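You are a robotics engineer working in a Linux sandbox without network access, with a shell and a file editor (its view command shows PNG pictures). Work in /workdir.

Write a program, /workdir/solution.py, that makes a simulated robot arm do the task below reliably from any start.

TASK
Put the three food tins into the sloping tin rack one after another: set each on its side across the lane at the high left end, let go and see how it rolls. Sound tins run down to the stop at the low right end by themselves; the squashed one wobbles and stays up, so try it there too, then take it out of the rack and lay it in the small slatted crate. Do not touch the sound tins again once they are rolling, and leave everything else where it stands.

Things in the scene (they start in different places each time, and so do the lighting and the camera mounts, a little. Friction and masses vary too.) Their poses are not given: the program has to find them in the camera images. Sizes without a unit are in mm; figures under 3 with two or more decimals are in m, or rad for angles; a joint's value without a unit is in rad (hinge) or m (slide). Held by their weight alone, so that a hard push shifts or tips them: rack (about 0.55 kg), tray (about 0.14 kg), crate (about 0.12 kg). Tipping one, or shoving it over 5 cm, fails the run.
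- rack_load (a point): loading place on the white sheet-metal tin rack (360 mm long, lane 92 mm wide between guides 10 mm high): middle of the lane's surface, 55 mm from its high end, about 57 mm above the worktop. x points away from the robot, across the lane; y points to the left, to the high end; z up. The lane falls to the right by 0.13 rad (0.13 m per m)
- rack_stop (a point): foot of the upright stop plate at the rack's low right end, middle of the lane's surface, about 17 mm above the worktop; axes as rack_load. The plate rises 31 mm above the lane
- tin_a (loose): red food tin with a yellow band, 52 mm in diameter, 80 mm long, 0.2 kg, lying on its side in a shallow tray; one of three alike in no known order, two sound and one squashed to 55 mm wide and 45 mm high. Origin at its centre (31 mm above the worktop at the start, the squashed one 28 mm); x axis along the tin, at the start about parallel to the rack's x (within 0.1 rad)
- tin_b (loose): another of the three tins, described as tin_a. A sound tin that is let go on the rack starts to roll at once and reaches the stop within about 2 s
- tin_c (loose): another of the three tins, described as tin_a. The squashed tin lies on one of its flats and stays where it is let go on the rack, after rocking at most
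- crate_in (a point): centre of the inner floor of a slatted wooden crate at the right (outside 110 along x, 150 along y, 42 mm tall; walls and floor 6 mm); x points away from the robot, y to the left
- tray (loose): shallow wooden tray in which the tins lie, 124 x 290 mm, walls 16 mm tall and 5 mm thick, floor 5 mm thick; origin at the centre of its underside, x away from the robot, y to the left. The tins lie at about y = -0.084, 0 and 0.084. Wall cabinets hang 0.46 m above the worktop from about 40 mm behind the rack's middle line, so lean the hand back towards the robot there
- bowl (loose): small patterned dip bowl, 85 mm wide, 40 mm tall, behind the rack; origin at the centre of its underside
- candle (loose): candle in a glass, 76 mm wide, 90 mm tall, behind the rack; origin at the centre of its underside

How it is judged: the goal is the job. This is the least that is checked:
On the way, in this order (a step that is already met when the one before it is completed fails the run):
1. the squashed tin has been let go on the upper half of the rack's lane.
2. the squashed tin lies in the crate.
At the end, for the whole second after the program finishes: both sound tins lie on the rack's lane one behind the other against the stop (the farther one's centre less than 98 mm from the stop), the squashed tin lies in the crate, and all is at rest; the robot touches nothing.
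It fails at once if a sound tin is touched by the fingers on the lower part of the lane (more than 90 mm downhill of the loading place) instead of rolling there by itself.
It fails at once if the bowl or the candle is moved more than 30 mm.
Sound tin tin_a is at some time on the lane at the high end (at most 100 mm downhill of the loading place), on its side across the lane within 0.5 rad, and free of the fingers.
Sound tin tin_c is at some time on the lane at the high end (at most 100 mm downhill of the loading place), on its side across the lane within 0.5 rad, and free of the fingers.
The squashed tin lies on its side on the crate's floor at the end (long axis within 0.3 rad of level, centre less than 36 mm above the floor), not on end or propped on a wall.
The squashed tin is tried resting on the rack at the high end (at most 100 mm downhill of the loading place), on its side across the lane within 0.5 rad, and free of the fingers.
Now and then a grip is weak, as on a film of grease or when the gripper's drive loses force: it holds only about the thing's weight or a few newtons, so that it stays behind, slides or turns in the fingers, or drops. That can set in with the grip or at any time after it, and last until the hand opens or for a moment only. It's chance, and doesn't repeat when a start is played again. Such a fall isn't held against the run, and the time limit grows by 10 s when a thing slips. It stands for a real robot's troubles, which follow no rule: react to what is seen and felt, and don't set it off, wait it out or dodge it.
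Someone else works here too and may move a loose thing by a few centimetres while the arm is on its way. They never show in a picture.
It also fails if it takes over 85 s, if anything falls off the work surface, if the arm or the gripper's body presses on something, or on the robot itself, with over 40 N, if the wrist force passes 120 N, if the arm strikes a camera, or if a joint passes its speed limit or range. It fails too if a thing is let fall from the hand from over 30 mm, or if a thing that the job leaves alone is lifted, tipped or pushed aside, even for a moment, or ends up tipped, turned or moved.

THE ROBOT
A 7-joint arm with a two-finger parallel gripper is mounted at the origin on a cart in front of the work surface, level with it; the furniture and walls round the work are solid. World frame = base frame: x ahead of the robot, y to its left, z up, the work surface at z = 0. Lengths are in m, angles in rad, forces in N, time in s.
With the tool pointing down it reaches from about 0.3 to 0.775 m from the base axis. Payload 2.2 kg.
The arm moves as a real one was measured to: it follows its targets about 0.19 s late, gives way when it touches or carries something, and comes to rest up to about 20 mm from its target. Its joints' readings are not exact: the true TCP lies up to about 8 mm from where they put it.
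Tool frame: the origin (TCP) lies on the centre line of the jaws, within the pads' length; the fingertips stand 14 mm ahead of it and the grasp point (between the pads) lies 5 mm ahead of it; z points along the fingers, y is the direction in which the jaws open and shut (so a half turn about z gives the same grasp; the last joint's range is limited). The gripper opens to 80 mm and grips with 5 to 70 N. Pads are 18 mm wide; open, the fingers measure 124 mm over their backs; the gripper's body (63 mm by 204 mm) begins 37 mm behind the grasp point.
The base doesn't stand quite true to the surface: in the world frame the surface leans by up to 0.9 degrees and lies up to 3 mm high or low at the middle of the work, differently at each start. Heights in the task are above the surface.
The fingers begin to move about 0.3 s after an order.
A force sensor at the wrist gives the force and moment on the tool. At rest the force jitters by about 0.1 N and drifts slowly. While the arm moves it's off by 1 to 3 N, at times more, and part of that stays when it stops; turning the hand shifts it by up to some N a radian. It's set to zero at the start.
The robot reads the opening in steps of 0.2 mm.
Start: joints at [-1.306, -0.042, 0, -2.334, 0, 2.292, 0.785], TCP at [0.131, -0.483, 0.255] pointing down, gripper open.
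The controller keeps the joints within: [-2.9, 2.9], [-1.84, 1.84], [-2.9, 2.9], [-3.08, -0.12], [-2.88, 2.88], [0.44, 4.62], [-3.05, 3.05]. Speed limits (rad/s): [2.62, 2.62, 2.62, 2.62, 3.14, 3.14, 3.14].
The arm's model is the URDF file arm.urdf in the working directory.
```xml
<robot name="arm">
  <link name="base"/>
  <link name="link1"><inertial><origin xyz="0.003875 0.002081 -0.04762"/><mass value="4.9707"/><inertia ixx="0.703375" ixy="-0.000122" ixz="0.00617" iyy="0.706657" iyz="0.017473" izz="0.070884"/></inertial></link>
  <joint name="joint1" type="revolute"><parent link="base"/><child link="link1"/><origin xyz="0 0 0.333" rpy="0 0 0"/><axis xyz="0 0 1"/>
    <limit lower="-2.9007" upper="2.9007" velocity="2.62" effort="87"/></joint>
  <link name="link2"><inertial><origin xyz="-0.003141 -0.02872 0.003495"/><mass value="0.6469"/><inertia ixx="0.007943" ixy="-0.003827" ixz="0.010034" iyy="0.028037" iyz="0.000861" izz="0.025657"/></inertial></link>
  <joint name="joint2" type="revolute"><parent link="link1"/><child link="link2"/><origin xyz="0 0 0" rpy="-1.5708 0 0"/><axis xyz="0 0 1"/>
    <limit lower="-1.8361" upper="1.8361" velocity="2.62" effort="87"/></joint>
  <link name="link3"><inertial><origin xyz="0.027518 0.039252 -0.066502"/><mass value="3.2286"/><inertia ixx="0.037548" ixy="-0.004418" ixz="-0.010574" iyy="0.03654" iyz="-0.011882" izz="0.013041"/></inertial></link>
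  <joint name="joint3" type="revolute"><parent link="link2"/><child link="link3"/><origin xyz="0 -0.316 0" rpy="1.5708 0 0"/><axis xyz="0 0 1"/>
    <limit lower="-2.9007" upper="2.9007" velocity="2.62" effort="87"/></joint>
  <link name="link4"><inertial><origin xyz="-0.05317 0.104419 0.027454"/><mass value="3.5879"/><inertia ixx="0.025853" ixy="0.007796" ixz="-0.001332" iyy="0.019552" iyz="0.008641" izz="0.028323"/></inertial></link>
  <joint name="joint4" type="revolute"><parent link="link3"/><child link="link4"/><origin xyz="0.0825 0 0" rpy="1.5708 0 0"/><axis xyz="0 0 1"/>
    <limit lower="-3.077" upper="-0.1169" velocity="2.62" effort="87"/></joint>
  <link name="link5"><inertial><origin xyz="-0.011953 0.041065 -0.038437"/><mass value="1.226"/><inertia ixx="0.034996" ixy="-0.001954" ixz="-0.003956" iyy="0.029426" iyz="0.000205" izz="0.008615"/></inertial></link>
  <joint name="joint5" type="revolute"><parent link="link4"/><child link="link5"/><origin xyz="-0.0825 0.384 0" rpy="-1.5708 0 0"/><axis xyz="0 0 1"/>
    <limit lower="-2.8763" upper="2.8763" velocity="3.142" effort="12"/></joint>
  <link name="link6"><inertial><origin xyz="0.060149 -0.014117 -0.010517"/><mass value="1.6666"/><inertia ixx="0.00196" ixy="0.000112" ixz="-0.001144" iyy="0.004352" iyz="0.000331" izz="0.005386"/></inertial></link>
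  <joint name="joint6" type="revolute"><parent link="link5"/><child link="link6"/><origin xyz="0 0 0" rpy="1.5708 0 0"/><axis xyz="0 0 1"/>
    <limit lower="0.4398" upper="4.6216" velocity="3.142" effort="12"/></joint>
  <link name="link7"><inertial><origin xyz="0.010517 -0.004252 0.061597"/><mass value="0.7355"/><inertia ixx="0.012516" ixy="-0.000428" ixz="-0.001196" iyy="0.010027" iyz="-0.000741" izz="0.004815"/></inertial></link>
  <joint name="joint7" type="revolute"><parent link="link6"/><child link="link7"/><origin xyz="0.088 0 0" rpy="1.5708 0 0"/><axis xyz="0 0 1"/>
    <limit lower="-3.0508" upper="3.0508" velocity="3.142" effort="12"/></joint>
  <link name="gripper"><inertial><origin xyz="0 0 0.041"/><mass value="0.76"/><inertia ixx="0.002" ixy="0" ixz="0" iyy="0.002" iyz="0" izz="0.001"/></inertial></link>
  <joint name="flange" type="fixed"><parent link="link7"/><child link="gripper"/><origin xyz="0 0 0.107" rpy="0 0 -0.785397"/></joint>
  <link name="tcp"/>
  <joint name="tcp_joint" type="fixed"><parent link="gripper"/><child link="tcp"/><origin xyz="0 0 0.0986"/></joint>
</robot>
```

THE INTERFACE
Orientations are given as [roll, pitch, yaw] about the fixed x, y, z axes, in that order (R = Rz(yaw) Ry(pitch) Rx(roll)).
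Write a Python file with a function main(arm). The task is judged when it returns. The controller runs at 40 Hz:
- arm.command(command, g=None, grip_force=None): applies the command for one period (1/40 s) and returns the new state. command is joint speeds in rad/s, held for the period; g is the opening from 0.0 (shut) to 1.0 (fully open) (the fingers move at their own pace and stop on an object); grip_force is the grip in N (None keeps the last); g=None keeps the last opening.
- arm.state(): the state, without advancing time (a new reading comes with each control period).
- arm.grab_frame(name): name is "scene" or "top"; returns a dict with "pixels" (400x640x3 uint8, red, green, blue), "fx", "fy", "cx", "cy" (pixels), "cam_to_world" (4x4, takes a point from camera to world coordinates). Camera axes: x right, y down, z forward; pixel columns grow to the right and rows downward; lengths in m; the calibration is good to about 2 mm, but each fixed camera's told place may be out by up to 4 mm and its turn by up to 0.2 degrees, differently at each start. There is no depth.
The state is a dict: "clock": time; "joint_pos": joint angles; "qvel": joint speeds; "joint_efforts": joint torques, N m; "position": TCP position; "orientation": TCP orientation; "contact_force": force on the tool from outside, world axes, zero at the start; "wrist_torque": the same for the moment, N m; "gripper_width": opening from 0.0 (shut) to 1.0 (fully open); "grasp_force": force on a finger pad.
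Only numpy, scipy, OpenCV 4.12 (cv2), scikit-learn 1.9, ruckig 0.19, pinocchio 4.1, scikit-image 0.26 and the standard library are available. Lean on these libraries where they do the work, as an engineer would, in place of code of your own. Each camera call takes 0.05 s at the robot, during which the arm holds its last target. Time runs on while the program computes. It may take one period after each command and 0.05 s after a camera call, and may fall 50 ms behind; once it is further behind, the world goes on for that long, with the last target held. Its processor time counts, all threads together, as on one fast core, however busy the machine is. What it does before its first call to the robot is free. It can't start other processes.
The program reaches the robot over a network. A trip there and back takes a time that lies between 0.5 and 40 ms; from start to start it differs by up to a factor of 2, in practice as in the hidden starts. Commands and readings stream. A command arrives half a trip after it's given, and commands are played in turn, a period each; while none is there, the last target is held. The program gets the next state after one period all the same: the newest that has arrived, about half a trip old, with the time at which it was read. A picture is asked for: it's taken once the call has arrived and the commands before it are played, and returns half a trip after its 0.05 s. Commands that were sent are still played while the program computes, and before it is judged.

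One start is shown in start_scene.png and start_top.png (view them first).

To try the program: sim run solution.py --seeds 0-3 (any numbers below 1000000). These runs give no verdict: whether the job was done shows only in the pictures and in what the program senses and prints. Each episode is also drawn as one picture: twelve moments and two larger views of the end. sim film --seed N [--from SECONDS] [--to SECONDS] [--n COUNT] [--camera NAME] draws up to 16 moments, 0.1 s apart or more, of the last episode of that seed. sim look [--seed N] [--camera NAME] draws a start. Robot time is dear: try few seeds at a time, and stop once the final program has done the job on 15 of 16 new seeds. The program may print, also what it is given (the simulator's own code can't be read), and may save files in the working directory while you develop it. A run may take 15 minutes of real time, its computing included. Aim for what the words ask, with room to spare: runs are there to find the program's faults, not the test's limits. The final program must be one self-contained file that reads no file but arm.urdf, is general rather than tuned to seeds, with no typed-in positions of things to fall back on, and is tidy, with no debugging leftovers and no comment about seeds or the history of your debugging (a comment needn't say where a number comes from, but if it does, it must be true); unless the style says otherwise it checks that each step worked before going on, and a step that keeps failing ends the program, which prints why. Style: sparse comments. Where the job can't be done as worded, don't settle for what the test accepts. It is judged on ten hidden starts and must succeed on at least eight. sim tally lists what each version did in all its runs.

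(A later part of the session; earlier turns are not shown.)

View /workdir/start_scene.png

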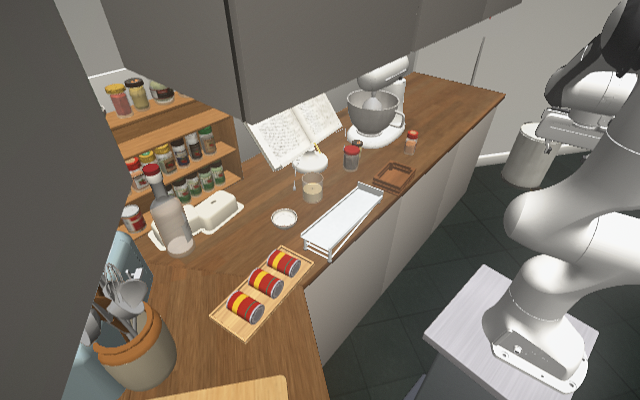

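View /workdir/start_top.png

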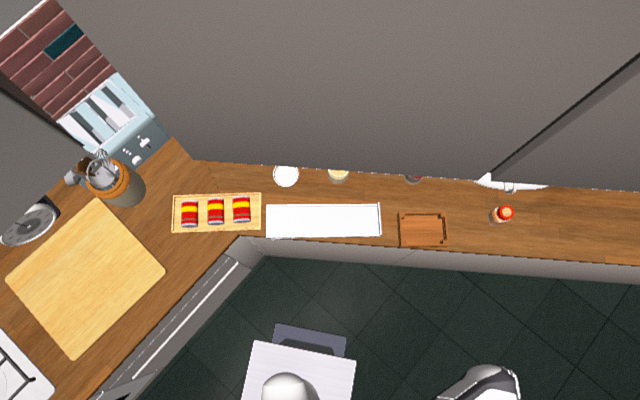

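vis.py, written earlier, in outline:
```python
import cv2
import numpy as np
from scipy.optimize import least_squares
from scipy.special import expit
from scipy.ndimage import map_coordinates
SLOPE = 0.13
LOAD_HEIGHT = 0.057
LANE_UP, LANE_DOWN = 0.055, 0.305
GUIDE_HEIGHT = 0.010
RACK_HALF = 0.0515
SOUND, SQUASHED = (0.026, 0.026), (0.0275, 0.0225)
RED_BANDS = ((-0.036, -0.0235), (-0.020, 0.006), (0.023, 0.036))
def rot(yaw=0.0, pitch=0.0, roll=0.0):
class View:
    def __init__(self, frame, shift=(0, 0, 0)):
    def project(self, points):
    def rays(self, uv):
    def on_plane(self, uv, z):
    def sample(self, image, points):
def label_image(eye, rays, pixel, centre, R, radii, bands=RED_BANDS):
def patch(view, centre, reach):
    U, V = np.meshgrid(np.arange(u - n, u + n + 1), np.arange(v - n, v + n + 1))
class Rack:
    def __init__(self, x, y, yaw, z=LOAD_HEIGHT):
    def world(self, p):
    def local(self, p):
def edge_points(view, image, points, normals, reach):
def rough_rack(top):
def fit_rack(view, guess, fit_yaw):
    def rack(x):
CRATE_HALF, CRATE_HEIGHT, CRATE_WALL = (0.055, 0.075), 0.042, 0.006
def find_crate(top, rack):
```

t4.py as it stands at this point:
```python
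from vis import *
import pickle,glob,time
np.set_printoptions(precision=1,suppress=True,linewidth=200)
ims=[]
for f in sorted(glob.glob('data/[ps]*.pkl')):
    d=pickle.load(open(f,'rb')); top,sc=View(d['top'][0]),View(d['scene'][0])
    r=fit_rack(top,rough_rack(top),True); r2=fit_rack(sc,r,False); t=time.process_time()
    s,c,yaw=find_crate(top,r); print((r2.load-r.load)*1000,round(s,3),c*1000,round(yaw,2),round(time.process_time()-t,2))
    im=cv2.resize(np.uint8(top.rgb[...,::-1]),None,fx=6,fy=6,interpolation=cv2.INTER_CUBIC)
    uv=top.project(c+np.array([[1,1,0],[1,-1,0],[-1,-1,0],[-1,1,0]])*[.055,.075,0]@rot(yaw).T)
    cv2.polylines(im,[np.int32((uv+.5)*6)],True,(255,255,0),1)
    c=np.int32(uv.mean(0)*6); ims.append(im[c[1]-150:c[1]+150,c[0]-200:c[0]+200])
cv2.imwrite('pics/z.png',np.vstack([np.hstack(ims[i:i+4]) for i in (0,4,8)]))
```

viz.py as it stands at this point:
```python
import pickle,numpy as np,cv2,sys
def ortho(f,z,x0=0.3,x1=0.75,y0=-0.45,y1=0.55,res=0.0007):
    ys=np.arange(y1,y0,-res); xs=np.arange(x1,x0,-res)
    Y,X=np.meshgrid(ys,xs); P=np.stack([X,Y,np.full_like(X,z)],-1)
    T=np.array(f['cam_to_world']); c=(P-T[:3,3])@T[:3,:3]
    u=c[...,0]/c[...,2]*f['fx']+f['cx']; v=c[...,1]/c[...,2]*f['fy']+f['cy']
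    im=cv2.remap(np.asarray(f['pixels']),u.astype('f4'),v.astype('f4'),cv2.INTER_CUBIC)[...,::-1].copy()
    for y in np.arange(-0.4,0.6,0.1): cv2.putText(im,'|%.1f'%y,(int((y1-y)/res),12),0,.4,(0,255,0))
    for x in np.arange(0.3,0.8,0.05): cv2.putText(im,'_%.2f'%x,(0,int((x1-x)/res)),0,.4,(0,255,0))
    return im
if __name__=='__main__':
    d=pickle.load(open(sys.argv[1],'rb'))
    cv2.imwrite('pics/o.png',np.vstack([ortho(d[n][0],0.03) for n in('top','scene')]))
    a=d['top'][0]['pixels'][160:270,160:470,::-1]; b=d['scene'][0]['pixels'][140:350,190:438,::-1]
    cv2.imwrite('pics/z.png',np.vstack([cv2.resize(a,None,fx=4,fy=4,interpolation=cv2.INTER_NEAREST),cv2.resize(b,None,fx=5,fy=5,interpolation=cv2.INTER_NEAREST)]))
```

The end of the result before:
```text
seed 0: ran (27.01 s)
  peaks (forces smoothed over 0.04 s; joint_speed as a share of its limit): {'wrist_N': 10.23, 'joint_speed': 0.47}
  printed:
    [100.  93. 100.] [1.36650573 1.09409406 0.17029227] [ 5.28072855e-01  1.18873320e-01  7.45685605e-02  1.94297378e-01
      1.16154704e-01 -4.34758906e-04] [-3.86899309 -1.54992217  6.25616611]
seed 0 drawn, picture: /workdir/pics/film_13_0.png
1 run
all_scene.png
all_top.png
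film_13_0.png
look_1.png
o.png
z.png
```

```bash
cd /workdir; cat > show.py <<'E'
from vis import *
import pickle,sys
F,L=pickle.load(open(sys.argv[1],'rb'))[:2]
ims=[]
for tag,t,s,m,st in F[1:]:
    v=View(s); c=np.int32(v.project(m[:3])); im=cv2.resize(np.uint8(v.rgb[c[1]-45:c[1]+35,c[0]-40:c[0]+40,::-1]),None,fx=6,fy=6,interpolation=cv2.INTER_CUBIC)
    cv2.circle(im,tuple(np.int32((v.project(m[:3])-c+[40.5,45.5])*6)),3,(0,255,0),-1)
    cv2.putText(im,tag,(5,20),0,.7,(255,0,0),2); ims.append(im)
while len(ims)%4: ims.append(ims[0]*0)
cv2.imwrite('pics/z.png',np.vstack([np.hstack(ims[i:i+4]) for i in range(0,len(ims),4)]))
cv2.imwrite('pics/o.png',np.vstack([np.hstack([F[i][1]['pixels'][...,::-1],F[i][2]['pixels'][...,::-1]]) for i in (4,8,10)]))
np.set_printoptions(precision=1,suppress=True,linewidth=220)
for r in L[::8]: print('%5.2f'%r[0],r[22:25]*1000,'err',(r[28:34]-r[22:28])*1000,'sent-q',(r[8:15]-r[15:22])*1000,'F',r[34:37],'%.1f %.0f'%(r[37]*80,r[38]))
E
python3 show.py data/e1.pkl; python3 -c "import matplotlib"
```

View /workdir/pics/z.png

View /workdir/pics/o.png

View /workdir/pics/film_13_0.png

```text
 0.13 [ 130.8 -482.4  247.9] err [ 0.  -0.   0.   0.   0.1 -0. ] sent-q [ 0.  -0.  -0.  -0.  -0.  -0.1  0. ] F [-0.1 -0.   0. ] 80.1 0
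 0.33 [ 137.3 -475.1  246.9] err [ -6.4  -7.4   1.1 -29.   -2.6  -0. ] sent-q [ 16.6 -14.5  -0.1 -21.4   0.    9.5 -12.5] F [-0.   0.1 -0.1] 80.1 0
 0.53 [ 165.7 -442.3  242.1] err [ -28.7  -35.3    2.8 -131.2  -21.8    0.1] sent-q [  79.   -74.    -0.1 -100.9    1.    48.8  -52.9] F [-1.4 -0.6 -0.6] 71.7 0
 0.73 [ 218.  -382.3  233.5] err [ -48.1  -67.8    1.9 -234.1  -48.5    0.9] sent-q [ 156.5 -134.6   -0.4 -169.9    7.1   83.5  -83.2] F [-2.5 -2.   0. ] 52.1 0
 0.93 [ 283.9 -306.5  222.6] err [ -53.3  -83.7    3.5 -292.7  -58.8   -1.1] sent-q [ 215.4 -120.9   -5.3 -156.3   21.    92.6  -98.7] F [-1.4 -1.5 -1.3] 32.1 0
 1.13 [ 347.7 -233.1  212. ] err [ -47.5  -74.7    6.1 -285.1  -54.1   -4.8] sent-q [ 215.1  -38.9  -12.2  -76.3   35.3   87.6 -110.8] F [-0.2  0.5 -0.3] 12.3 0
 1.33 [ 394.6 -179.2  204.2] err [ -36.3  -48.9    6.9 -216.8  -39.1   -4.6] sent-q [ 150.6   30.3  -13.3   -2.2   39.1   66.3 -112.5] F [-2.1  0.6 -0.9] 0.5 0
 1.53 [ 416.8 -153.7  200.5] err [ -22.2  -18.4    6.5 -114.   -21.5   -5.2] sent-q [ 69.   50.1 -13.3  27.   32.6  39.2 -86.4] F [-1.7  0.9 -0.4] 0.5 0
 1.73 [ 420. -150.  200.] err [-10.2   1.7   1.7 -31.8 -16.   -5.6] sent-q [ 15.4  29.4 -13.3  22.6  24.4  18.3 -50.6] F [-1.2  0.3 -0.4] 0.5 0
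 1.93 [ 420. -150.  200.] err [ -6.7   2.7  -0.2 -11.2 -17.5  -5.8] sent-q [  9.7  16.  -12.1  13.4  23.2  16.  -33.5] F [-1.7 -0.9 -0.3] 0.5 0
 2.13 [ 420. -150.  200.] err [ -6.5   1.6  -0.   -8.9 -17.1  -6.1] sent-q [  9.7  14.7  -9.8  11.7  23.2  16.  -28.9] F [-2.  -0.9 -0.3] 0.5 0
 2.33 [ 420. -150.  200.] err [ -6.4   1.6   0.   -8.5 -16.9  -6.2] sent-q [  9.7  14.7  -9.8  11.6  23.2  16.  -28.5] F [-1.9 -0.7 -0.4] 0.5 0
 2.53 [ 420. -150.  200.] err [ -6.5   1.5  -0.   -8.5 -16.9  -6.2] sent-q [  9.8  14.7  -9.7  11.6  23.2  16.  -28.4] F [-2.1 -0.8 -0.3] 0.5 0
 2.73 [ 420. -150.  200.] err [ -6.5   1.5   0.   -8.5 -17.   -6.2] sent-q [  9.8  14.7  -9.8  11.6  23.2  16.  -28.5] F [-2.  -0.8 -0.4] 0.5 0
 2.93 [ 422.9 -142.8  197.9] err [ -9.4  -5.6   2.1 -13.6 -17.   -6.2] sent-q [ 27.4  20.9  -9.8  11.3  21.4  23.1 -14.7] F [-2.  -0.9 -0.4] 0.5 0
 3.13 [ 435.6 -111.9  188.7] err [-19.  -30.   10.2 -19.8 -15.1  -7. ] sent-q [86.9 48.1 -9.8 15.  12.6 46.7 45.1] F [-2.5 -2.  -0. ] 0.5 0
 3.33 [458.  -56.8 172.3] err [-28.9 -54.   18.9 -22.   -9.   -5.7] sent-q [140.7  94.5  -9.8  43.2  -5.8  61.6 111.9] F [-2.1 -2.6 -0.4] 0.5 0
 3.53 [485.1   9.5 152.5] err [-34.5 -62.3  24.4 -33.   -2.9   2.2] sent-q [147.6 139.8  -9.8  91.9 -29.6  53.4 130. ] F [-1.5 -1.5 -1.2] 0.5 0
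 3.73 [509.3  69.  134.9] err [-33.6 -54.8  24.6 -30.1  -2.5   6.2] sent-q [115.2 149.3  -9.7 121.4 -34.7  31.9 106.5] F [-2.1 -1.1  0.1] 0.5 0
 3.93 [524.7 106.6 123.7] err [-26.1 -34.1  17.5 -15.2  -7.4   7.8] sent-q [ 66.4 111.1  -9.8 103.  -28.1  15.9  67.3] F [-2.3 -0.  -1. ] 0.5 0
 4.13 [529.6 118.7 120.1] err [-14.9 -10.1   6.4   3.2 -13.    8.7] sent-q [ 22.9  49.3  -9.8  49.9 -21.8  12.4  36.8] F [-1.7 -1.6 -0.6] 0.5 0
 4.33 [529.7 119.  120. ] err [ -7.2  -0.   -0.3  11.8 -15.1   8.7] sent-q [  7.6  12.   -9.8  14.5 -19.1  12.4  27.7] F [-2.1 -0.8 -0.5] 0.5 0
 4.53 [529.7 119.  120. ] err [ -5.3  -0.5  -0.5  10.7 -13.8   8. ] sent-q [  7.6   7.8  -8.1   9.  -18.6  12.4  27.7] F [-2.2 -1.2 -0.2] 0.5 0
 4.73 [529.7 119.  120. ] err [ -5.   -0.6  -0.4  10.6 -13.4   7.9] sent-q [  7.6   7.7  -7.9   8.6 -18.5  12.4  27.7] F [-2.1 -1.3 -0.2] 0.5 0
 4.93 [529.7 119.  120. ] err [ -5.1  -0.6  -0.4  10.7 -13.5   7.9] sent-q [  7.6   7.7  -8.    8.6 -18.5  12.4  27.7] F [-2.2 -1.2 -0.2] 0.5 0
 5.13 [529.7 119.  120. ] err [ -5.1  -0.6  -0.4  10.6 -13.4   7.9] sent-q [  7.6   7.8  -7.9   8.7 -18.4  12.4  27.7] F [-2.3 -1.3 -0.2] 0.5 0
 5.44 [529.7 119.  120. ] err [ -5.   -0.6  -0.4  10.7 -13.3   7.8] sent-q [ 10.5  10.6 -10.9  11.7 -25.1  17.   38.1] F [-2.4 -1.3 -0.1] 0.5 0
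 5.64 [529.7 119.  120. ] err [ -3.6  -1.    0.6   7.6 -10.1   4.6] sent-q [ 15.   15.3 -14.3  14.3 -26.3  23.4  43.4] F [-2.4 -1.2 -0.3] 0.5 0
 5.84 [529.7 119.  120. ] err [-1.4 -1.3  1.7  2.  -3.1  1.4] sent-q [ 19.3  19.1 -16.6  14.7 -21.2  23.9  38.5] F [-2.  -1.4 -0.3] 0.5 0
 6.04 [529.7 119.  120. ] err [-0.1 -0.8  1.1 -0.9  0.4  0. ] sent-q [ 19.7  18.7 -16.2  13.9 -18.1  21.6  33.7] F [-2.  -1.3 -0.1] 0.5 0
 6.24 [529.7 119.  120. ] err [ 0.3  0.1 -0.1 -0.9  0.8 -0.4] sent-q [ 17.2  15.3 -14.8  12.3 -17.1  19.1  31. ] F [-2.2 -1.2 -0.3] 0.5 0
 6.44 [529.7 119.  120. ] err [ 0.4  0.3 -0.7 -0.5  0.2 -0.7] sent-q [ 15.5  12.5 -13.7  10.6 -16.1  18.2  29.4] F [-2.1 -1.2 -0.3] 0.5 0
 6.64 [529.7 119.  120. ] err [ 0.5  0.2 -0.7 -0.7  0.3 -0.7] sent-q [ 14.8  10.9 -13.1   9.5 -15.2  17.4  28. ] F [-2.  -1.3 -0.1] 0.5 0
 6.84 [529.7 119.  120. ] err [ 0.5  0.2 -0.6 -0.6  0.4 -0.7] sent-q [ 14.1   9.4 -12.5   8.5 -14.3  16.7  26.5] F [-2.1 -1.2 -0.2] 0.5 0
 7.04 [529.7 119.  112. ] err [ 0.5  0.2  7.3 -0.7  0.3 -0.7] sent-q [ 13.4  26.9 -11.9   8.6 -13.7  33.9  25.4] F [-2.1 -1.2 -0. ] 0.5 0
 7.24 [529.7 119.   92.2] err [ 0.7  0.3 22.  -0.6  2.5 -0.5] sent-q [ 12.5  64.6 -11.4  13.2 -13.9  64.3  24.9] F [-1.9 -1.   0.1] 0.5 0
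 7.44 [529.7 119.   82.1] err [-0.6  0.1 13.  -0.5  2.3 -0.2] sent-q [ 11.6  54.1 -10.8  18.2 -14.1  47.   24.5] F [-2.3 -0.6 -0.3] 0.5 0
 7.64 [529.7 119.   82. ] err [-2.6 -0.3 -4.3 -0.4 -3.7 -0.1] sent-q [ 10.7  17.2 -10.2  18.4 -14.3  16.2  24. ] F [-2.3 -1.4 -0.9] 0.5 0
 7.84 [529.7 119.   82. ] err [-0.4  0.2 -6.3 -0.3 -2.4 -0.1] sent-q [  9.8   0.2  -9.7  10.9 -14.5   8.1  23.7] F [-2.  -1.2 -0.2] 0.5 0
 8.04 [529.7 119.   82. ] err [ 3.1  1.  -3.8 -0.4  4.6  0.2] sent-q [  8.9  -9.2  -9.2  -0.2 -14.9   2.1  23.3] F [-2.1 -1.1 -0.3] 0.5 0
 8.24 [529.7 119.   82. ] err [ 3.8  1.1 -3.4 -0.4  5.9  0.1] sent-q [  8.  -18.7  -8.6  -8.2 -15.1  -4.   22.9] F [-2.1 -1.2 -0.2] 0.5 0
 8.55 [529.7 119.   80.2] err [ 3.9  1.2 -1.4 -0.4  6.3  0.2] sent-q [  7.1 -22.9  -8.1 -14.4 -15.5  -6.1  22.7] F [-2.2 -1.2 -0.2] 0.5 0
 8.75 [529.7 119.   77.8] err [ 3.9  1.2  1.1 -0.4  6.3  0.2] sent-q [  6.1 -24.6  -7.5 -20.1 -16.   -6.   22.4] F [-2.1 -1.2 -0.3] 0.5 0
 8.95 [529.7 119.   75.4] err [ 3.8  1.1  3.4 -0.4  6.2  0.2] sent-q [  5.2 -22.7  -6.9 -24.9 -16.6  -2.9  22.4] F [-2.2 -1.3 -0.2] 0.5 0
 9.15 [529.7 119.   73. ] err [ 1.8  0.7  4.4 -0.3  2.2  0. ] sent-q [  4.2 -17.1  -6.4 -24.3 -17.2   3.1  22.3] F [-1.9 -1.2 -0.1] 0.5 0
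 9.35 [529.7 119.   70.6] err [-1.1  0.1  4.9 -0.3 -3.5 -0.1] sent-q [  3.2  -7.7  -5.8 -18.  -18.   12.2  22.3] F [-1.8 -1.2 -0.3] 0.5 0
 9.55 [529.7 119.   68.2] err [-1.8 -0.2  6.7 -0.4 -5.1 -0.2] sent-q [  2.2   5.4  -5.2 -12.6 -18.8  24.3  22.5] F [-1.2 -1.   0.6] 0.5 0
 9.75 [529.7 119.   65.8] err [-1.7 -0.2  8.9 -0.3 -4.6 -0.2] sent-q [  1.2  21.5  -4.6  -7.8 -19.8  38.1  22.8] F [-2.  -1.2  3.3] 0.5 2
 9.95 [529.7 119.   65.5] err [-1.7 -0.1  9.1  0.2 -3.9 -0.4] sent-q [  1.   23.4  -4.5  -7.  -19.4  38.9  22.8] F [-3.9 -1.5  6.3] 0.5 3
10.15 [529.7 119.   65.5] err [-1.7 -0.1  9.1  0.4 -3.9 -0.4] sent-q [  1.1  23.4  -4.5  -7.  -19.2  38.9  22.8] F [-3.9 -1.5  6.2] 0.5 3
10.46 [529.7 119.   71.7] err [-1.7 -0.1  2.9  0.4 -3.9 -0.4] sent-q [  1.1   7.3  -4.5 -10.3 -18.7  26.1  22.4] F [-3.9 -1.5  6.3] 0.5 3
10.66 [529.7 119.   98.4] err [ -1.4  -0.1 -23.3   0.3  -2.8  -0.4] sent-q [  1.4 -59.6  -4.5 -21.1 -17.1 -31.2  20.9] F [-1.9 -1.6 -0. ] 0.5 0
10.86 [529.7 119.  118.6] err [  2.5   0.7 -32.3   0.2  11.1  -0.1] sent-q [  1.6 -86.8  -4.4 -25.3 -16.1 -68.   20. ] F [-2.4 -1.6 -1. ] 0.5 0
11.06 [529.7 120.1 120. ] err [  5.6   0.3 -12.   -0.6  17.9  -0.3] sent-q [  3.2 -54.4  -4.1 -27.5 -15.8 -45.   21. ] F [-1.6 -1.   0.5] 0.5 0
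11.26 [529.9 141.4 119.2] err [  3.9 -21.   -1.7 -11.1  12.7  -0.9] sent-q [ 39.9 -31.   -3.4 -10.3 -21.9 -43.9  53.1] F [-2.2 -2.1 -0. ] 0.5 0
11.46 [530.2 196.5 117.1] err [ -2.2 -58.6   2.3 -26.8   3.8  -2. ] sent-q [104.8  14.8  -2.9  52.  -30.8 -57.2 111. ] F [-1.4 -3.3 -1.3] 16.2 0
11.66 [530.7 271.3 114.3] err [-11.2 -76.1  10.4 -37.5   1.2  -1.2] sent-q [127.5  95.3  -2.8 151.7 -29.2 -75.7 120.7] F [-2.1 -3.2  0.7] 36.0 0
11.86 [531.1 339.1 111.7] err [-14.5 -62.1  16.5 -32.5   2.9   2.4] sent-q [ 94.  151.6  -4.4 207.5 -24.3 -78.7  85.3] F [-3.4 -2.1  0.8] 55.8 0
12.06 [531.3 377.7 110.3] err [-12.3 -29.2   8.5 -15.5   0.1   3.2] sent-q [ 38.7 129.1  -4.9 174.3 -21.  -66.1  44.2] F [-2.4  0.3 -0.5] 71.2 0
12.26 [531.4 385.3 110. ] err [-4.2  0.7 -7.2  1.2 -3.9  1. ] sent-q [ -0.7  49.1  -5.5  81.6 -18.7 -47.5  21.5] F [-2.3  0.5 -0.6] 71.9 0
12.46 [531.4 385.3 110. ] err [  6.1   5.8 -14.1   0.6  -2.7  -3.1] sent-q [ -6.7 -11.7  -1.   16.5 -16.6 -40.8  18.6] F [-2.2 -1.  -0.6] 71.9 0
12.66 [531.4 385.3 110. ] err [ 10.7   4.3 -10.7  -4.4   1.6  -4.2] sent-q [ -6.4 -40.4   5.3 -20.2 -15.4 -35.2  16.8] F [-2.1 -1.7 -0.4] 71.9 0
12.86 [531.4 385.3 110. ] err [11.4  4.3 -4.6 -5.2  3.5 -4. ] sent-q [ -7.3 -55.8   9.2 -50.4 -14.6 -23.1  15. ] F [-2.1 -1.3 -0.4] 71.9 0
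13.06 [531.4 385.3 110. ] err [ 8.6  2.3  0.8 -5.3  3.4 -4. ] sent-q [ -8.5 -54.6  13.  -61.2 -13.7 -12.5  13.1] F [-1.9 -1.4 -0. ] 71.9 0
13.26 [531.4 385.3 110. ] err [ 2.  -1.   2.1 -3.7 -4.  -5.1] sent-q [ -9.8 -42.2  14.6 -49.2 -12.9  -4.   11.3] F [-2.1 -1.4 -0.2] 71.9 0
13.57 [531.4 385.3 105.7] err [ -3.6  -2.5   5.8  -1.  -11.3  -5.5] sent-q [-11.2 -18.9  12.8 -28.3 -12.8  11.8  10.2] F [-2.2 -1.3 -0.2] 71.9 0
13.77 [531.4 385.3  86.5] err [ -5.3  -3.7  23.   -0.9 -15.7  -6.9] sent-q [-13.   27.   13.6 -11.9 -15.6  54.2  12.1] F [-2.1 -1.5  0.6] 71.9 0
13.97 [531.4 385.3  59.5] err [ -6.3  -3.9  36.9   1.  -12.8  -4.9] sent-q [-15.4  79.4  14.4  16.5 -20.5  85.1  17.1] F [-2.6 -1.5  1.6] 71.9 0
14.17 [531.4 385.3  40.3] err [-8.1 -4.2 23.1  6.2 -6.3 -1.3] sent-q [-17.8  82.2  15.3  46.9 -23.   55.7  23.7] F [-2.4 -1.1  0.3] 71.9 0
14.37 [531.4 385.3  36. ] err [-7.4 -4.1 -2.3  9.5 -5.9 -0.6] sent-q [-18.2  38.5  16.1  50.  -22.6  11.6  30. ] F [-2.8 -1.6 -0.3] 71.9 0
14.57 [531.4 385.3  36. ] err [ 0.1  0.7 -4.2  6.5  7.   3.2] sent-q [-18.3  15.9  16.4  29.2 -23.1  -3.8  32.7] F [-2.  -1.6 -0.1] 71.9 0
14.77 [531.4 385.3  36. ] err [ 3.9  1.9 -3.1  1.7 13.2  4.4] sent-q [-16.6   4.   17.   15.  -22.  -14.2  31.6] F [-2.1 -1.5 -0. ] 71.9 0
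14.97 [531.4 385.3  36. ] err [ 4.5  2.1 -2.7 -1.  14.4  4.6] sent-q [-15.8  -4.2  17.5   7.2 -21.  -24.7  29.5] F [-2.2 -1.6 -0.2] 71.9 0
15.28 [531.4 385.3  36. ] err [ 4.1  2.6 -2.7 -1.3 14.   5.2] sent-q [-15.3 -12.5  17.    0.3 -20.5 -34.9  28. ] F [-2.1 -1.6 -0.2] 71.9 0
15.47 [531.4 385.3  36. ] err [ 3.1  2.  -3.3 -1.   8.6  3.4] sent-q [-14.8 -20.8  16.6  -6.6 -20.1 -38.3  27.4] F [-2.2 -1.6 -0.3] 71.2 0
15.68 [531.4 385.3  36. ] err [ 1.9  1.8 -3.7 -0.4  3.3  2. ] sent-q [-14.2 -28.6  15.3 -13.3 -19.7 -37.7  26.9] F [-1.8 -1.3 -0.2] 53.9 0
15.88 [531.4 385.3  36. ] err [ 1.2  1.4 -3.6 -0.2 -1.1  0.3] sent-q [-13.7 -35.1  14.3 -20.3 -19.2 -33.3  26.4] F [-1.9 -1.4 -1.5] 50.7 40
16.07 [531.4 385.3  36. ] err [ 1.   1.1 -3.3 -0.3 -3.3 -0.6] sent-q [-13.2 -41.   13.5 -27.1 -18.9 -28.7  25.8] F [-2.1 -1.4 -2. ] 50.7 40
16.27 [531.4 385.3  36. ] err [ 1.4  1.3 -1.9 -0.4 -2.1 -0.3] sent-q [-12.6 -44.8  12.7 -34.  -18.4 -25.1  25.3] F [-2.1 -1.6 -2.1] 50.7 40
16.58 [531.4 385.3  39.2] err [ 1.2  1.3 -3.  -0.3 -0.7  0.1] sent-q [-12.1 -50.   11.8 -38.6 -17.3 -26.5  24. ] F [-2.  -1.4 -2.1] 50.7 40
16.78 [531.4 385.3  62.6] err [  0.8   0.9 -23.1  -0.5  -0.5  -0. ] sent-q [-10.7 -94.3  11.  -53.1 -11.8 -56.   18.4] F [-2.3 -1.5 -2.8] 50.7 40
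16.98 [531.4 385.3  98.4] err [  2.1   1.  -38.6  -1.7  -1.   -2.7] sent-q [  -8.7 -134.2   10.2  -66.4   -2.5  -80.4    9.1] F [-1.9 -1.5 -2.9] 50.7 40
17.18 [531.4 385.3 121.8] err [  3.2   0.4 -22.3  -4.3   1.   -6.4] sent-q [  -6.6 -111.3    9.3  -65.7    7.6  -57.7   -1.3] F [-2.4 -1.  -1.7] 50.7 40
17.38 [531.4 385.3 125. ] err [ 0.4 -2.6  6.6 -6.1  5.1 -8.2] sent-q [ -4.6 -44.7   8.4 -44.5  17.8 -15.5 -11.5] F [-2.  -1.7 -1.1] 50.7 40
17.58 [531.4 385.3 125. ] err [-4.4 -5.4 10.1 -5.5  0.8 -9.1] sent-q [ -2.4  -8.3   6.4 -14.2  28.2  -5.9 -22.3] F [-1.9 -1.2 -2.3] 50.7 40
17.89 [531.4 380.1 125. ] err [ -8.3  -1.8   4.1  -6.2 -11.7 -10.8] sent-q [ -7.1  -1.    3.5  -1.3  35.4   7.4 -40.7] F [-2.  -1.1 -1.9] 50.7 40
18.09 [531.1 345.9 125. ] err [ -8.1  30.7   1.9  12.  -18.3 -20.3] sent-q [-48.9 -35.8   1.4 -67.5  57.4  57.7 -89. ] F [-2.9 -0.5 -1.5] 50.7 40
18.29 [530.7 280.7 125. ] err [  1.9  70.2  -5.6  35.1 -15.3 -28.7] sent-q [-105.5 -111.5    2.4 -174.1   91.    95.5 -154.4] F [-1.8  0.6 -1.6] 50.7 40
18.49 [530.3 205.3 125. ] err [ 14.8  74.4 -12.7  40.1  -6.3 -33.2] sent-q [-126.2 -165.3   10.2 -215.3  117.2   72.8 -188.2] F [-1.6 -0.5 -2.7] 50.7 40
18.69 [529.9 146.6 125. ] err [ 12.6  43.6  -8.2  25.8  -3.5 -29.6] sent-q [ -90.  -147.3   15.7 -169.9  102.1   40.  -147.1] F [-1.4 -2.2 -2.6] 50.7 40
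18.89 [529.7 121.  125. ] err [ -3.3   7.5   1.3   6.5  -3.6 -16.7] sent-q [-29.5 -78.   20.  -83.8  60.3  30.2 -65.1] F [-2.  -3.  -1.7] 50.7 40
19.09 [529.7 119.  124.5] err [-14.3  -6.2   7.7  -2.9  -1.   -5.1] sent-q [ -3.  -12.1  23.7 -13.6  33.1  29.5 -21.7] F [-2.7 -2.5 -1.9] 50.7 40
19.29 [529.7 119.  113.1] err [-15.5   1.2  19.5   0.8   4.3   1.6] sent-q [ -0.9  47.5  10.2  24.4  40.9  43.7 -38.7] F [-2.4 -1.  -1.5] 50.7 40
19.49 [529.7 119.  105. ] err [-14.    2.3  17.7  -0.1   7.4   3. ] sent-q [  1.4  74.   -0.7  54.9  35.7  31.7 -40.9] F [-2.2 -1.5 -1.6] 50.7 40
19.69 [529.7 119.  105. ] err [-7.4  2.6  1.7  0.9  0.8  1.6] sent-q [  3.2  45.6  -7.6  49.9  26.2  11.8 -32.9] F [-2.3 -1.3 -2.6] 50.7 40
19.89 [529.7 119.  105. ] err [ 0.9  2.3 -6.4  0.6 -2.   0.3] sent-q [  5.4   8.7 -10.3  23.2  25.    5.1 -30.7] F [-2.3 -1.3 -2.3] 50.7 40
20.09 [529.7 119.  105. ] err [ 5.7  0.4 -6.  -1.   3.  -1.5] sent-q [  7.7 -12.7  -8.9   2.7  24.5  -0.7 -27.7] F [-1.7 -1.2 -2.1] 50.7 40
20.29 [529.7 119.  105. ] err [ 6.5 -0.1 -5.5 -1.5  4.5 -1.9] sent-q [  9.8 -28.1  -9.2 -10.9  23.9  -6.5 -25.9] F [-2.1 -1.1 -1.8] 50.7 40
20.59 [529.7 119.  102.4] err [ 6.8 -0.1 -2.1 -1.5  6.  -2. ] sent-q [ 12.8 -35.3 -10.3 -22.5  27.9  -7.1 -28.5] F [-1.9 -1.2 -2. ] 50.7 40
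20.79 [529.7 119.   99.4] err [ 6.8 -0.   1.1 -1.6  6.7 -0.9] sent-q [ 16.1 -39.7 -11.5 -33.2  30.4  -5.3 -29.9] F [-1.9 -1.3 -1.9] 50.7 40
20.99 [529.7 119.   96.4] err [ 4.   0.2  2.7 -0.8  2.4  1.1] sent-q [ 18.  -38.4 -12.7 -36.   30.8   0.1 -30. ] F [-2.1 -1.4 -1.8] 50.7 40
21.19 [529.7 119.   93.4] err [-0.1  0.6  3.3  0.6 -4.2  3. ] sent-q [ 18.3 -32.  -13.9 -31.2  30.8   9.  -30.6] F [-1.9 -1.2 -1.6] 50.7 40
21.39 [529.7 119.   90.4] err [-2.7  0.6  4.5  1.3 -8.7  4.7] sent-q [ 18.7 -22.  -14.4 -24.6  30.7  21.5 -30.9] F [-2.1 -1.1 -1.8] 50.7 40
21.59 [529.7 119.   87.4] err [-3.5 -0.   6.8  1.2 -9.1  5.6] sent-q [ 19.   -7.3 -13.  -17.4  31.1  35.9 -30.8] F [-2.  -1.1 -2. ] 50.7 40
21.79 [529.7 119.   84.4] err [-3.3 -0.6  9.1  0.3 -2.8  4. ] sent-q [ 19.4  10.6 -12.2  -6.8  31.4  41.2 -31. ] F [-2.  -0.9 -1.6] 50.7 40
21.99 [529.7 119.   81.4] err [-3.1 -0.7  7.5 -0.1  1.2  0.9] sent-q [ 18.6  19.9 -11.7   2.9  31.6  36.8 -31.4] F [-2.1 -1.2 -1.5] 50.7 40
22.19 [529.7 119.   78.4] err [-3.4 -1.3  3.8 -0.8  3.8 -3.6] sent-q [ 16.8  20.5 -11.2  13.6  31.9  21.4 -32.2] F [-1.  -0.8 -1.9] 50.7 40
22.39 [529.7 119.   77.6] err [-2.8 -1.4  3.5 -0.6  6.2 -3.5] sent-q [ 16.3  20.3 -11.   15.   28.3  17.  -28.4] F [-2.7 -1.6  1.7] 50.7 40
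22.59 [529.7 119.   77.6] err [-2.8 -1.4  3.4 -0.7  6.3 -3.1] sent-q [ 16.3  20.1 -11.   14.8  27.2  17.  -27.5] F [-2.2 -1.1  0.4] 52.8 0
22.79 [529.7 119.   77.6] err [-2.6 -1.4  2.5 -0.4  5.3 -3.3] sent-q [ 16.1  17.1 -10.8  12.9  27.1  16.9 -27.1] F [-1.9 -1.3  0.3] 71.2 0
22.99 [529.7 119.   77.6] err [-2.4 -1.3  2.4 -0.3  5.5 -3.3] sent-q [ 16.   16.7 -10.8  12.3  27.1  16.9 -27. ] F [-2.3 -1.3  0.9] 79.9 0
23.30 [529.7 119.   77.9] err [-2.4 -1.3  2.1 -0.3  5.4 -3.3] sent-q [ 15.9  16.  -10.8  12.2  26.5  16.4 -26.5] F [-2.2 -1.4  1. ] 80.1 0
23.50 [529.7 119.   97. ] err [ -2.   -1.2 -16.7  -0.3   6.2  -3.3] sent-q [  9.7 -32.5 -10.8   1.3 -10.2 -20.4   6.6] F [-2.3 -0.9 -0.3] 80.1 0
23.70 [529.7 119.  134.8] err [  3.7  -0.  -45.7   7.7  22.3  -6.2] sent-q [  -0.6 -111.2   -9.8  -14.6  -58.4  -96.3   59.2] F [-2.9 -1.3 -1.3] 80.1 0
23.90 [529.7 119.  150. ] err [  8.6   3.7 -28.7  17.3  32.1  -2.3] sent-q [ -4.  -77.   -5.2 -17.1 -36.6 -68.7  45. ] F [-1.6 -1.  -0.1] 80.1 0
24.10 [522.9 119.  152. ] err [16.8  5.5 -4.9 17.2 38.2 10. ] sent-q [-10.5 -62.    2.7 -49.  -53.4 -43.2  67.1] F [-1.7 -0.7  0.6] 80.1 0
24.30 [483.  119.3 163.8] err [ 45.4   1.9 -12.8   8.9  15.5  28.2] sent-q [   4.  -160.7    8.6 -163.5  -92.5  -17.6  119.5] F [-0.7 -0.8 -0.3] 80.1 0
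24.50 [421.4 119.6 181.9] err [ 69.1  -3.9 -26.8  -1.8 -15.3  37.9] sent-q [  35.8 -288.4    9.4 -259.9 -120.4  -21.6  168.9] F [-1.  -2.5 -0.9] 80.1 0
24.70 [373.4 119.9 196.1] err [ 54.4  -0.9 -22.3  -4.9 -23.8  27.7] sent-q [  45.9 -309.1    2.9 -239.6  -91.7  -48.5  140.2] F [-2.4 -1.1 -0.2] 80.1 0
24.90 [360. 120. 200.] err [  6.2   0.4  -6.8  -2.2 -10.6   6.7] sent-q [  17.1 -163.7   -4.2 -113.6  -37.6  -29.9   56.4] F [-3.5 -0.3  0.2] 80.1 0
25.10 [360. 120. 200.] err [-21.1  -5.    2.6  -0.7  16.6   0.6] sent-q [  5.5  -9.1  -8.2   2.9 -19.  -18.6  26.2] F [-3.3 -1.2 -0.2] 80.1 0
25.30 [360. 120. 200.] err [-22.4  -5.6   4.6  -0.1  23.5   1. ] sent-q [  5.2  65.1 -11.9  58.2 -18.  -19.5  22.1] F [-2.4 -1.4 -0.3] 80.1 0
25.50 [360. 120. 200.] err [-15.   -3.6   4.4  -2.   18.9   1.3] sent-q [  5.   91.  -13.2  76.4 -17.6 -20.4  18. ] F [-2.1 -1.3 -0.2] 80.1 0
Traceback (most recent call last):
  File "<string>", line 1, in <module>
    import matplotlib
ModuleNotFoundError: No module named 'matplotlib'
```

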